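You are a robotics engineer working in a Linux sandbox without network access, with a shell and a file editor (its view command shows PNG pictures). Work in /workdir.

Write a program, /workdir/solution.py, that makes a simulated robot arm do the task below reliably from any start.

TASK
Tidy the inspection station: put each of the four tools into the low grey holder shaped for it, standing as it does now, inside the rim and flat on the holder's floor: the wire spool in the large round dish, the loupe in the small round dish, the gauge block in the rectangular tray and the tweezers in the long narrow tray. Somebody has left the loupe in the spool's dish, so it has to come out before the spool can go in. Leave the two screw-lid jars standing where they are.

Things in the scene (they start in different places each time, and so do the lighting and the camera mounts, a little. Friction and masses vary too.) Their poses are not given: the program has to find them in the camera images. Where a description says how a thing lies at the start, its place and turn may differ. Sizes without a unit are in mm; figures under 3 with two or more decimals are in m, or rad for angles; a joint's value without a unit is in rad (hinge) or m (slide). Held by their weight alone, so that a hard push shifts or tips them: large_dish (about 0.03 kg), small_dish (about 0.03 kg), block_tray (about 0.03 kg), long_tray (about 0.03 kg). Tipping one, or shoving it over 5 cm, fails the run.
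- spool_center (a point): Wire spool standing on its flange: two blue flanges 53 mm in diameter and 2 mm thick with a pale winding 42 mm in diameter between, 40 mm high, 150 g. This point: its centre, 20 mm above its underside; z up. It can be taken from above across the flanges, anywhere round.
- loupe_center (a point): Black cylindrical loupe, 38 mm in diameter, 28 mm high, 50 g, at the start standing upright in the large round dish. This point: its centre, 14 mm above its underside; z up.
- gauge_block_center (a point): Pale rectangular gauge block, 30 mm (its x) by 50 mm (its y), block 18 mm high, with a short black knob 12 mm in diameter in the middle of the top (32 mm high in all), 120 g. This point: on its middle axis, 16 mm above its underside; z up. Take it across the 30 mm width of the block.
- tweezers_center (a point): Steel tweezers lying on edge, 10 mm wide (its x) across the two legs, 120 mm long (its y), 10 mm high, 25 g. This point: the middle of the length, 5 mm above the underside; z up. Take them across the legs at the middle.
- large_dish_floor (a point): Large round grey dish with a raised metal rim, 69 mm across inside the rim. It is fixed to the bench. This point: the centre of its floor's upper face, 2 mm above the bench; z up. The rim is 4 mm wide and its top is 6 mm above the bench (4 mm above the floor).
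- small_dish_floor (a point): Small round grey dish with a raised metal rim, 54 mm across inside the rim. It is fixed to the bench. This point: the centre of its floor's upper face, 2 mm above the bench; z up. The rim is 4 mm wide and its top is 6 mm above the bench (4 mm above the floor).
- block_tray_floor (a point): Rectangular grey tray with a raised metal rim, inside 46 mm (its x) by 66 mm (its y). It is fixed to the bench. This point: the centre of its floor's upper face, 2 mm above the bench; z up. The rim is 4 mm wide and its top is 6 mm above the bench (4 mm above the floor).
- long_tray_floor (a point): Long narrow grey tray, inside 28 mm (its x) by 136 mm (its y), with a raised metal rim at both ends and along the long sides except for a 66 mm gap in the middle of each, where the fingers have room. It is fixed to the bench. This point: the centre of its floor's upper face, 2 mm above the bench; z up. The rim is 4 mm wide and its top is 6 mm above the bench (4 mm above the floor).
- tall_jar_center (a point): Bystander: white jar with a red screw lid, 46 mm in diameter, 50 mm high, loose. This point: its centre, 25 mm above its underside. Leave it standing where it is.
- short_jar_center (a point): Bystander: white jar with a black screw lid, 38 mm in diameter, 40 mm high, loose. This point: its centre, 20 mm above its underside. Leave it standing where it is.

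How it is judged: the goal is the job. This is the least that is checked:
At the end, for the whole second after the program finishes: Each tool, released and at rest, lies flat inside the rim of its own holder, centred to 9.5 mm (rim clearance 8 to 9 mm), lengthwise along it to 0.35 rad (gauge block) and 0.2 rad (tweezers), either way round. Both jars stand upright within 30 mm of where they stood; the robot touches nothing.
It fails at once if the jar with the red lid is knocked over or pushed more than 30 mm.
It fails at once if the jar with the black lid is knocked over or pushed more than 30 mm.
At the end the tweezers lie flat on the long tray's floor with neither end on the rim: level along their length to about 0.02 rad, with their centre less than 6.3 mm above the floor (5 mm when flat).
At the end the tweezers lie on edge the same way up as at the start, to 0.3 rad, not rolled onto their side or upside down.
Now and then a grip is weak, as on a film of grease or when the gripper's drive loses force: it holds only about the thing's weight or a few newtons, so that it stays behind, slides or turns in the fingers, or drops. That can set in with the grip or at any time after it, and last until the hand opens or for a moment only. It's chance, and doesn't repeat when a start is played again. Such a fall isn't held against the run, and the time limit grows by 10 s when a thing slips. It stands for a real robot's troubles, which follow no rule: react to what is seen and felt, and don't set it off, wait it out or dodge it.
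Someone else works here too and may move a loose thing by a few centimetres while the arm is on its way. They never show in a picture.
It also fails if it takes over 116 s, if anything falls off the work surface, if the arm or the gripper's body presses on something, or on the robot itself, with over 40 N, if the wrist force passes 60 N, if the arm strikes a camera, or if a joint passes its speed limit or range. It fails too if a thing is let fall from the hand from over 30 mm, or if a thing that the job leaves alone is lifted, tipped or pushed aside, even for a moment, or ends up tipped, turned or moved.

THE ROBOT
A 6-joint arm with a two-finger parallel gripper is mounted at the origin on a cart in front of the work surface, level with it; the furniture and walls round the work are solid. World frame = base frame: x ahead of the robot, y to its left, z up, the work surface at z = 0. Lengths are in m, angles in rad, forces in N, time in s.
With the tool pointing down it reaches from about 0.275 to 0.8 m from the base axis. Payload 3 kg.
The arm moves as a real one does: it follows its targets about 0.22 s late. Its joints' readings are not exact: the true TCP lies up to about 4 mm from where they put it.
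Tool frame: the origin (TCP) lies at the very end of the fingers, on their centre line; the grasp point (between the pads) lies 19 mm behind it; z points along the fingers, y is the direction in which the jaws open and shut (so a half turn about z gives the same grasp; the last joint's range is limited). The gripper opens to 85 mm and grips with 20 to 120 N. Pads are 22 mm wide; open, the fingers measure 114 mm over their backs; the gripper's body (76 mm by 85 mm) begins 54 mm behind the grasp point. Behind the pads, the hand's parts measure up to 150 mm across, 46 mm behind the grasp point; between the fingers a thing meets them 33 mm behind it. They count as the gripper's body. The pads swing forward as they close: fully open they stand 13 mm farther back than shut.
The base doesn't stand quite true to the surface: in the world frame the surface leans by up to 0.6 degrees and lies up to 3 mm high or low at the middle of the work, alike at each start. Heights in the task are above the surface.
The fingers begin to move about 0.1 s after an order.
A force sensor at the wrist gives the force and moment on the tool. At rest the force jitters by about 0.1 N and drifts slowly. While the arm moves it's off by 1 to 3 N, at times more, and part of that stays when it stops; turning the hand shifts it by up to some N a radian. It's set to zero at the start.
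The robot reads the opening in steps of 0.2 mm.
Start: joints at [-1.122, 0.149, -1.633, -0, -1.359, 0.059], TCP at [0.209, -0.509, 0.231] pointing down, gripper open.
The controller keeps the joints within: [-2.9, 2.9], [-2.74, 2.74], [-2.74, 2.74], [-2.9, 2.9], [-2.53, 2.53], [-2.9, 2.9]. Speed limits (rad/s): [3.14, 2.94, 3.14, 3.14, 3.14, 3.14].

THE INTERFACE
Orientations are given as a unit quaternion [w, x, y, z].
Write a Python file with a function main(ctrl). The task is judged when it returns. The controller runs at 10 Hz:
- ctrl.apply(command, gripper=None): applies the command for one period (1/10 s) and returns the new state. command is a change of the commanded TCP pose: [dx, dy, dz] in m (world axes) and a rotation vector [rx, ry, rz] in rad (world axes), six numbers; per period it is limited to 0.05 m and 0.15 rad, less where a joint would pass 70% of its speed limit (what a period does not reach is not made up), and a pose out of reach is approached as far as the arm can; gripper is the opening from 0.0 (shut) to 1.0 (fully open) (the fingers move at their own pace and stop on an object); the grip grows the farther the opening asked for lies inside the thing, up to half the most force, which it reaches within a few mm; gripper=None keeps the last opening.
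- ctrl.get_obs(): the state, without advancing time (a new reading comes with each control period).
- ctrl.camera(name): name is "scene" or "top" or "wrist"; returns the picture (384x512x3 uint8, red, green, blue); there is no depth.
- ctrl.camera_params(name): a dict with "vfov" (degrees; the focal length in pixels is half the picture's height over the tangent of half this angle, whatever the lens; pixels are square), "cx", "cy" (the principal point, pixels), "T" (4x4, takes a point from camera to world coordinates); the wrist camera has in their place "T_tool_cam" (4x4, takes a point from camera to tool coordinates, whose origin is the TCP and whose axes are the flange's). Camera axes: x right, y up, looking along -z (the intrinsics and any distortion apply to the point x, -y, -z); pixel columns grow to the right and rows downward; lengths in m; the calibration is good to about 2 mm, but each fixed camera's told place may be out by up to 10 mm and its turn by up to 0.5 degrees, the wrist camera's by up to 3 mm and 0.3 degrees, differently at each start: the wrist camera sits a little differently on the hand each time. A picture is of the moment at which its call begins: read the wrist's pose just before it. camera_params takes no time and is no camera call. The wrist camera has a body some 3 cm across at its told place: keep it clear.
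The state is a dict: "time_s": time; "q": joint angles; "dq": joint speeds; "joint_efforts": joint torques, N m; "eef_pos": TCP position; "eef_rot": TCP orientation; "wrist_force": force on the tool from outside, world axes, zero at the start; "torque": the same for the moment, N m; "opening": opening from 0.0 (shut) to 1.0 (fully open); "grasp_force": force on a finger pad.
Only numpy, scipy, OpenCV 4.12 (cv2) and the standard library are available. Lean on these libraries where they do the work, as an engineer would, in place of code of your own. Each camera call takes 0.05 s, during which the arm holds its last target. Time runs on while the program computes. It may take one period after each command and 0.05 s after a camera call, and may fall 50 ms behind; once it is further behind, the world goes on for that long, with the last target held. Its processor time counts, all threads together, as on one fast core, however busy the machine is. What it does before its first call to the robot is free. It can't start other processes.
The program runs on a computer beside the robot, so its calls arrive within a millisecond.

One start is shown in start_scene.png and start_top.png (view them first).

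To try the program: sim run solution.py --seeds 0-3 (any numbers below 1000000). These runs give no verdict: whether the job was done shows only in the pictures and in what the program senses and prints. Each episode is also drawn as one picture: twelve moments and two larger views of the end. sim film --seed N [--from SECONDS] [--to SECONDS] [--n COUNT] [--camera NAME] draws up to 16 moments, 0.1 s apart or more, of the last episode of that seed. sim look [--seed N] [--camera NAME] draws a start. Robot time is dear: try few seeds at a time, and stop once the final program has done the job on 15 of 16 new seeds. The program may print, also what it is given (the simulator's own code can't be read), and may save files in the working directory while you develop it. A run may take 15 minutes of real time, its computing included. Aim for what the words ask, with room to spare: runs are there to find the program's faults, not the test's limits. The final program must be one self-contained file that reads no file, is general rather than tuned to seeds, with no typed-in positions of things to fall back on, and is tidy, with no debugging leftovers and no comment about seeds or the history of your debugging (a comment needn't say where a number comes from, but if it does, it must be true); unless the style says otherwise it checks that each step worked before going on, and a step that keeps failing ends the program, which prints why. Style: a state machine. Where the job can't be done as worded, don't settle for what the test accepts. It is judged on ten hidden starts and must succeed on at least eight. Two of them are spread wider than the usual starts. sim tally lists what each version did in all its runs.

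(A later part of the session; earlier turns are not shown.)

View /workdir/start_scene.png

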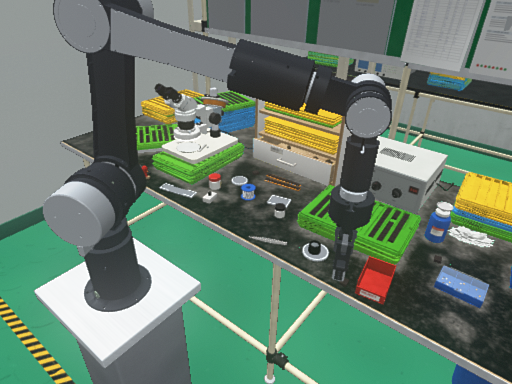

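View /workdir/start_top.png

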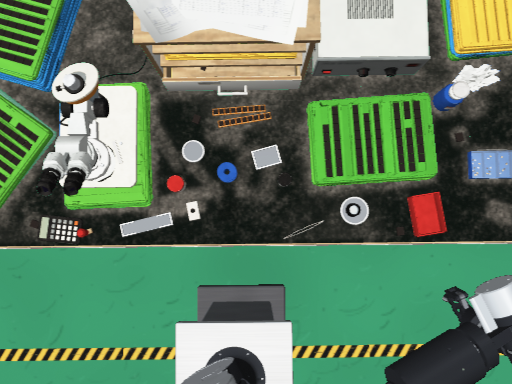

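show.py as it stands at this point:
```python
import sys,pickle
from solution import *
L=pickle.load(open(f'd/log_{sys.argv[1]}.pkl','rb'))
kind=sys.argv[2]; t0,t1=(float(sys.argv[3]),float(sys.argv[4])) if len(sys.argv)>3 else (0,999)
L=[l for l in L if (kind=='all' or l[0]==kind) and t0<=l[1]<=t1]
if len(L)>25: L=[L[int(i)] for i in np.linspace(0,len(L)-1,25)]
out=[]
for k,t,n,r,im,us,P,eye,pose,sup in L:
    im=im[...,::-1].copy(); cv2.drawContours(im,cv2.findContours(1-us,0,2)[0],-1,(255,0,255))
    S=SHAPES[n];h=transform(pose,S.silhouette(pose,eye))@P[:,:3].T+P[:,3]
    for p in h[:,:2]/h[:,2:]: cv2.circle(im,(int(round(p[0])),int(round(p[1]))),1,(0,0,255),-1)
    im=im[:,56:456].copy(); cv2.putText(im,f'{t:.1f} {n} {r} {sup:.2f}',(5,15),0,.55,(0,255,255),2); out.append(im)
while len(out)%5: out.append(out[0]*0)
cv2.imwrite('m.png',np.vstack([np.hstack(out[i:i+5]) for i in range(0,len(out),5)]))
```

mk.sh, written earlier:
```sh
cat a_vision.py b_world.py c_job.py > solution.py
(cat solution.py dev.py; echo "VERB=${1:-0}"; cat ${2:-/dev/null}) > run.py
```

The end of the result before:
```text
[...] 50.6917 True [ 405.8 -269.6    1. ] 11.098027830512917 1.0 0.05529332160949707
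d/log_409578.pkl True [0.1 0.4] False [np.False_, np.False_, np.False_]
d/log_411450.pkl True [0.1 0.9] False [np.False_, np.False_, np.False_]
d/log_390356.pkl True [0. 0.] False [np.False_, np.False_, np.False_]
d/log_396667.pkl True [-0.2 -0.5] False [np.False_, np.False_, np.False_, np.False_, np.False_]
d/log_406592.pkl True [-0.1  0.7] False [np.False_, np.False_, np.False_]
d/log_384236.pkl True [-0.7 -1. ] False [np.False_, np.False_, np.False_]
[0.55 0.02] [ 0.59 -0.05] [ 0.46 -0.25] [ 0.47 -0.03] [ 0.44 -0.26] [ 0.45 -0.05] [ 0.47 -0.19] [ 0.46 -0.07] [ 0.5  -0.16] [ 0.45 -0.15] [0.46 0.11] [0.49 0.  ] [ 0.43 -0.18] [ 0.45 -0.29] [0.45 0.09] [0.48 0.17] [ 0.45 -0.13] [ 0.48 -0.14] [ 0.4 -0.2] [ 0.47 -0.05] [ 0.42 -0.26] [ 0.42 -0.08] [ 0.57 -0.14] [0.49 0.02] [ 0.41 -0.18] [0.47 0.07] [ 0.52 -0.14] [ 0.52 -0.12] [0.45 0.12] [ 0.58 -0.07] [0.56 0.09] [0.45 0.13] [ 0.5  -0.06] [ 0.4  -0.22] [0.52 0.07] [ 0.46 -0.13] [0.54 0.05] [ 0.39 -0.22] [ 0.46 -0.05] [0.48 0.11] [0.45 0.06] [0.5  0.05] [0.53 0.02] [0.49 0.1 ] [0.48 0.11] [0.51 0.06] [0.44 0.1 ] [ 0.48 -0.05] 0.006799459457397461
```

```bash
cd /workdir; rm d/log_*; sed -i 's/<.024/<.027/' drop.py; (echo "NAMES=['gauge block','tweezers'];FRAC=.3"; cat drop.py) > x.py; sh mk.sh 0 x.py; sim run run.py --seeds 8-9 | cut -c1-260
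(echo "NAMES=['gauge block','loupe','tweezers'];FRAC=.65"; cat drop.py) > x.py; sh mk.sh 0 x.py; sim run run.py --seeds 15,11| cut -c1-260
```

```text
seed 8: ran (65.04 s, 1.29 s of it while the program computed)
  peaks (forces smoothed over 0.04 s; joint_speed as a share of its limit): {'wrist_N': 24.95, 'joint_speed': 0.36}; upsets: ['spool was moved 16 mm at 5.2 s']
  printed:
    log 384390
    21.5 seated gauge block off [0.5 0.7] yaw 0.018  held [-1.   0.1  7.5] tips 7.8 [min sup 1.00 max mv 0.2]
    36.5 seated loupe off [0.5 0.6] yaw 0.000  held [0.1 0.1 7.3] tips 8.2 F(grip)=25 F(lift)=25 [min sup 0.80 max mv 0.9]
    49.4 seated spool off [ 0.3 -0.4] yaw 0.000  held [-0.   0.1  7.7] tips 10.7 [min sup 1.00 max mv 0.8]
    FORCED DROP tweezers 0.75
       track 1.00/1.0/7.2/59 1.00/1.0/7.2/59 1.00/0.7/7.2/59 0.88/1.1/7.2/59 0.85/1.3/7.2/59 0.00/1.3/7.2/59 0.00/1.3/7.2/59
    60.4 s: tweezers: fell from the fingers
    62.1 seated tweezers off [-6.   1.8] yaw -0.016  held [0.9 0.3 3.3] tips 3.0
    63.7 s: all four tools lie in their holders
seed 9: ran (72.11 s, 1.66 s of it while the program computed)
  peaks (forces smoothed over 0.04 s; joint_speed as a share of its limit): {'wrist_N': 22.95, 'joint_speed': 0.34}; upsets: ['spool was moved 22 mm at 4.8 s']
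  printed:
    log 383596
    22.4 seated gauge block off [-0.8 -1.5] yaw 0.002  held [0.2 0.  7.2] tips 7.6 [min sup 1.00 max mv -0.0]
    34.7 seated loupe off [-0.4 -0.9] yaw 0.000  held [0.3 0.  9. ] tips 9.9 [min sup 0.63 max mv 1.6]
       find spool False sup 0.53 vis 1.00 d=[0. 0. 0.] dyaw=0.000 cpu 0.02
    45.5 seated spool off [ 0.  -0.5] yaw 0.000  held [ 0.6 -0.1  7.7] tips 10.7 [min sup 0.56 max mv 1.9]
    FORCED DROP tweezers 0.79
       track 1.00/1.0/7.2/59 1.00/2.1/7.2/59 1.00/2.7/7.2/59 1.00/3.1/7.2/59 1.00/2.9/7.2/59 0.00/2.9/7.2/59 0.00/2.9/7.2/59 0.00/2.9/13.9/0
    55.5 s: tweezers: fell from the fingers
    57.2 s: tweezers: does not lie well in its holder
       find tweezers False sup 0.66 vis 1.00 d=[0. 0. 0.] dyaw=0.000 cpu 0.07
    69.4 seated tweezers off [0.1 0.2] yaw -0.012  held [ 0.8 -0.   3.8] tips 3.5 held [-0.1 -0.1  1. ] tips 0.7 [min sup 0.00 max mv 0.0]
    70.8 s: all four tools lie in their holders
seed 8 drawn, picture: /workdir/pics/film_33_8.png
seed 9 drawn, picture: /workdir/pics/film_33_9.png
2 run
seed 15: ran (58.58 s, 2.33 s of it while the program computed)
  peaks (forces smoothed over 0.04 s; joint_speed as a share of its limit): {'wrist_N': 26.28, 'joint_speed': 0.28}
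  printed:
    log 391518
    FORCED DROP gauge block 0.71
       track 1.00/0.1/28.2/59 1.00/0.1/28.2/59 1.00/0.2/28.2/59 1.00/0.2/28.2/59
    14.9 s: gauge block: fell from the fingers
    16.7 s: gauge block: does not lie well in its holder
       find gauge block False sup 0.78 vis 0.88 d=[0. 0. 0.] dyaw=0.000 cpu 0.05
    26.9 seated gauge block off [-0.7  1.2] yaw -0.001  held [0.4 0.1 7.6] tips 7.9 held [0.5 0.  5.9] tips 6.2 [min sup 0.83 max mv 0.4]
    FORCED DROP loupe 0.66
       track 0.79/0.9/33.9/62 0.95/0.3/33.9/62 0.76/0.6/33.9/62 0.73/1.0/33.9/62 0.85/0.4/33.9/62
    34.7 s: loupe: fell from the fingers
    36.5 seated loupe off [4.7 0.5] yaw 0.000  held [0.9 0.2 7.2] tips 8.0 F(grip)=27 F(lift)=27 F(carry)=38
    47.4 seated spool off [ 0.4 -0.2] yaw 0.000  held [-0.3  0.   7.7] tips 10.7 [min sup 1.00 max mv 2.4]
       track 0.00/0.0/0.0/0 0.00/0.0/0.0/0
    53.5 s: tweezers: fell from the fingers
       find tweezers False sup 0.00 vis 1.00 d=[0. 0. 0.] dyaw=0.000 cpu 0.04
    55.7 s: tweezers: has moved
       find tweezers False sup 0.63 vis 1.00 d=[0. 0. 0.] dyaw=0.000 cpu 0.04
    Stopped: the tweezers have rolled onto their side and cannot be stood up.
seed 11: ran (73.34 s, 1.34 s of it while the program computed)
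  peaks (forces smoothed over 0.04 s; joint_speed as a share of its limit): {'wrist_N': 23.88, 'joint_speed': 0.53}
  printed:
    log 384298
    20.0 seated gauge block off [ 0.1 -0.8] yaw 0.001  held [ 1.1 -0.   7.2] tips 7.6 [min sup 1.00 max mv 0.3]
    FORCED DROP loupe 0.83
       track 0.69/1.4/33.7/60 0.76/0.5/33.7/60 0.81/0.5/33.7/60 0.78/0.5/33.7/60 0.82/0.5/33.7/60 0.79/0.4/33.7/60 0.74/0.6/33.7/60 0.78/0.5/33.7/60 0.74/0.8/33.7/60 0.76/0.6/33.7/60 0.80/0.4/33.7/60 0.85/15.0/40.9/0
    30.6 s: loupe: fell from the fingers
    32.4 s: loupe: does not lie well in its holder
    42.2 seated loupe off [-0.  -0.8] yaw 0.000  held [0.9 0.1 7.1] tips 8.0 F(grip)=24 F(lift)=24 held [0.5 0.  9. ] tips 9.9 [min sup 0.91 max mv 0.4]
    54.9 seated spool off [ 0.3 -0.1] yaw 0.000  held [ 0.5 -0.2  7.7] tips 10.7 [min sup 0.80 max mv 0.9]
    70.4 seated tweezers off [-0.3 -0.2] yaw -0.003  held [ 0.6 -0.1  3.5] tips 3.3 [min sup 0.00 max mv 2.1] F(let_go)=27
    72.0 s: all four tools lie in their holders
seed 11 drawn, picture: /workdir/pics/film_35_11.png
seed 15 drawn, picture: /workdir/pics/film_35_15.png
2 run
```

```bash
cd /workdir; python3 show.py 391518 all 48 60; cp m.png m2.png; python3 show.py 383596 all 35 72;  sim film --seed 15 --from 51.8 --to 54 --n 16 --camera wrist
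```

View /workdir/m2.png

View /workdir/m.png

```text
picture: /workdir/pics/part_0_15.png
```

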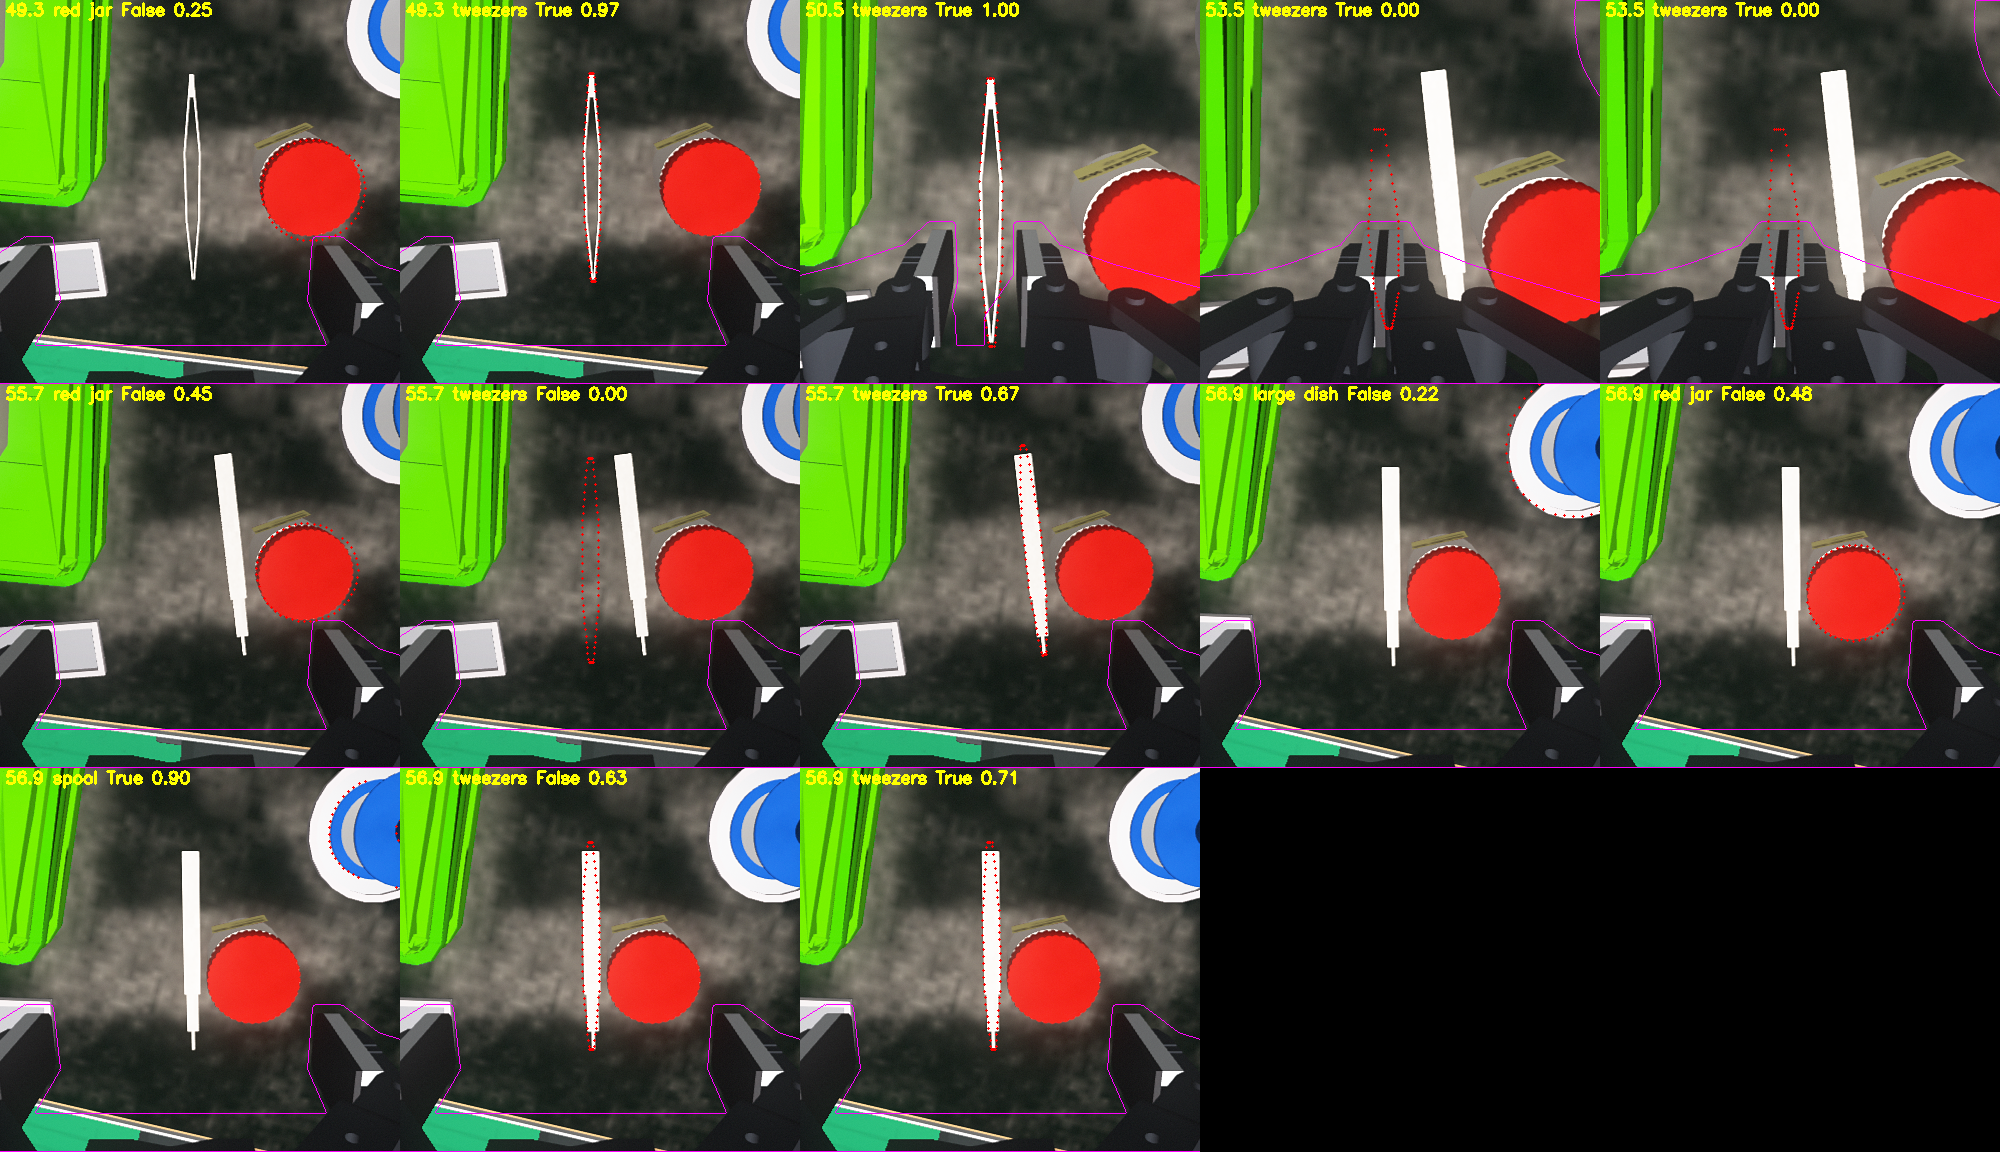

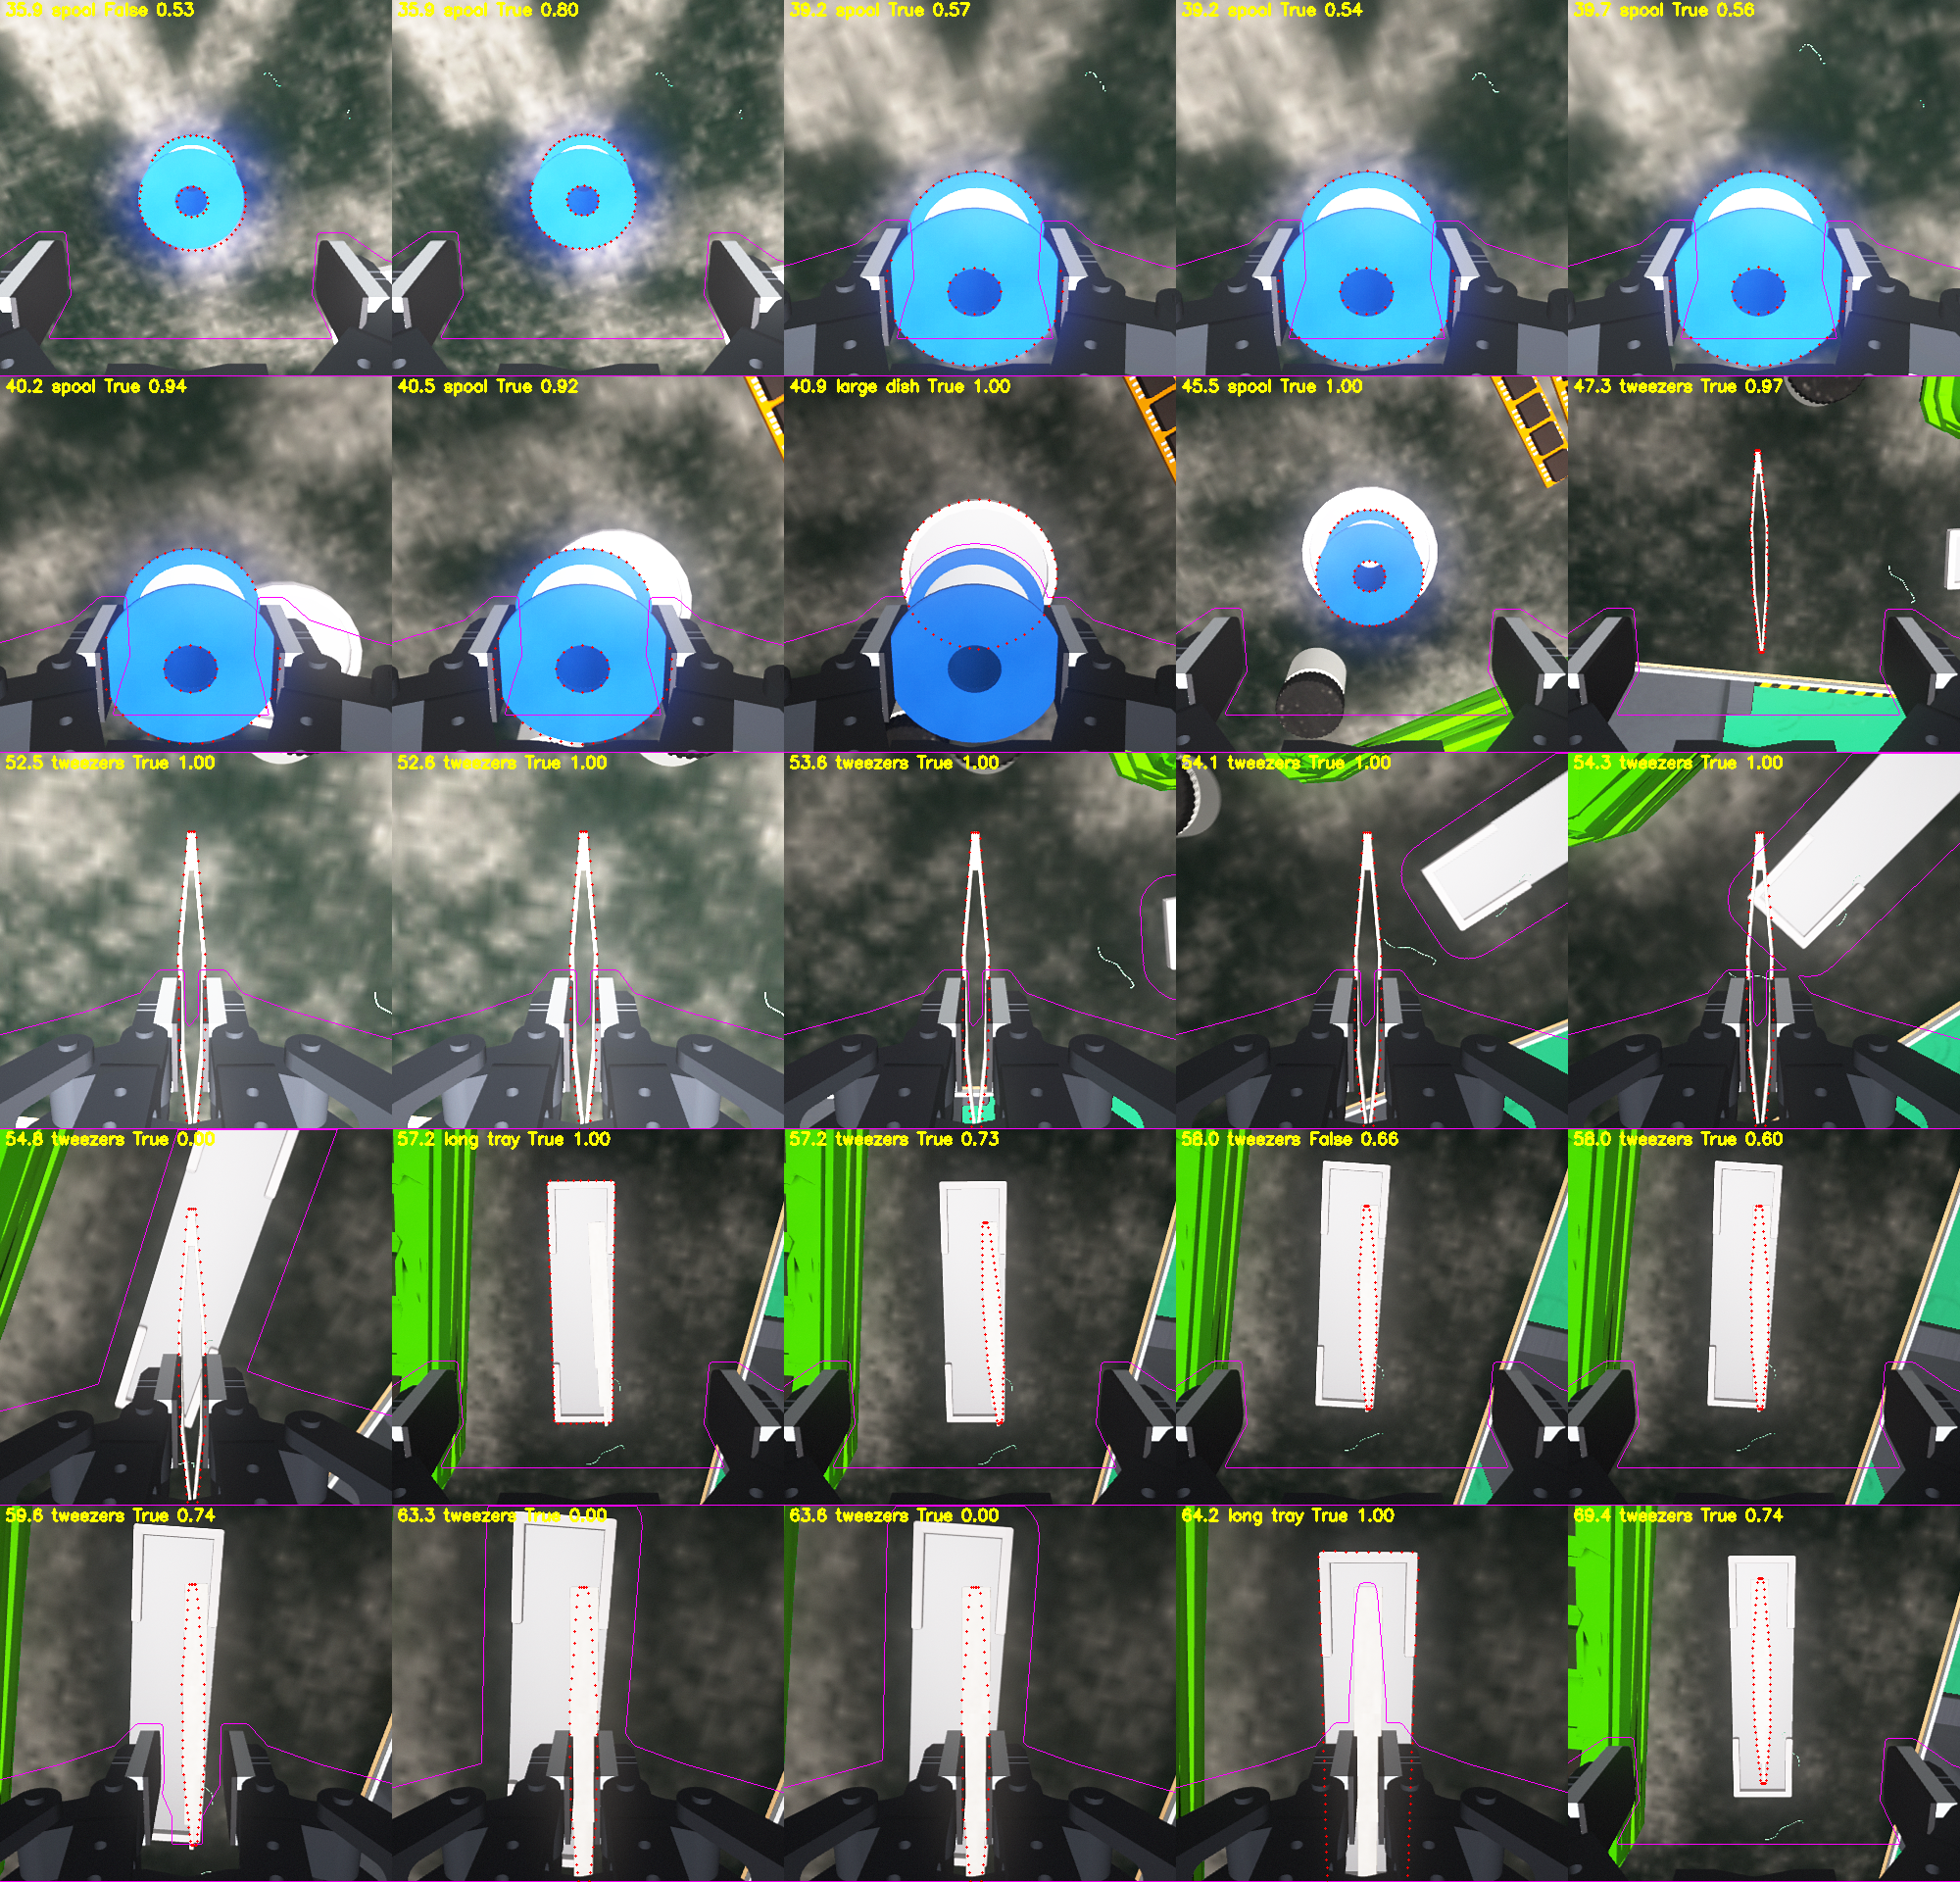

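View /workdir/pics/part_0_15.png

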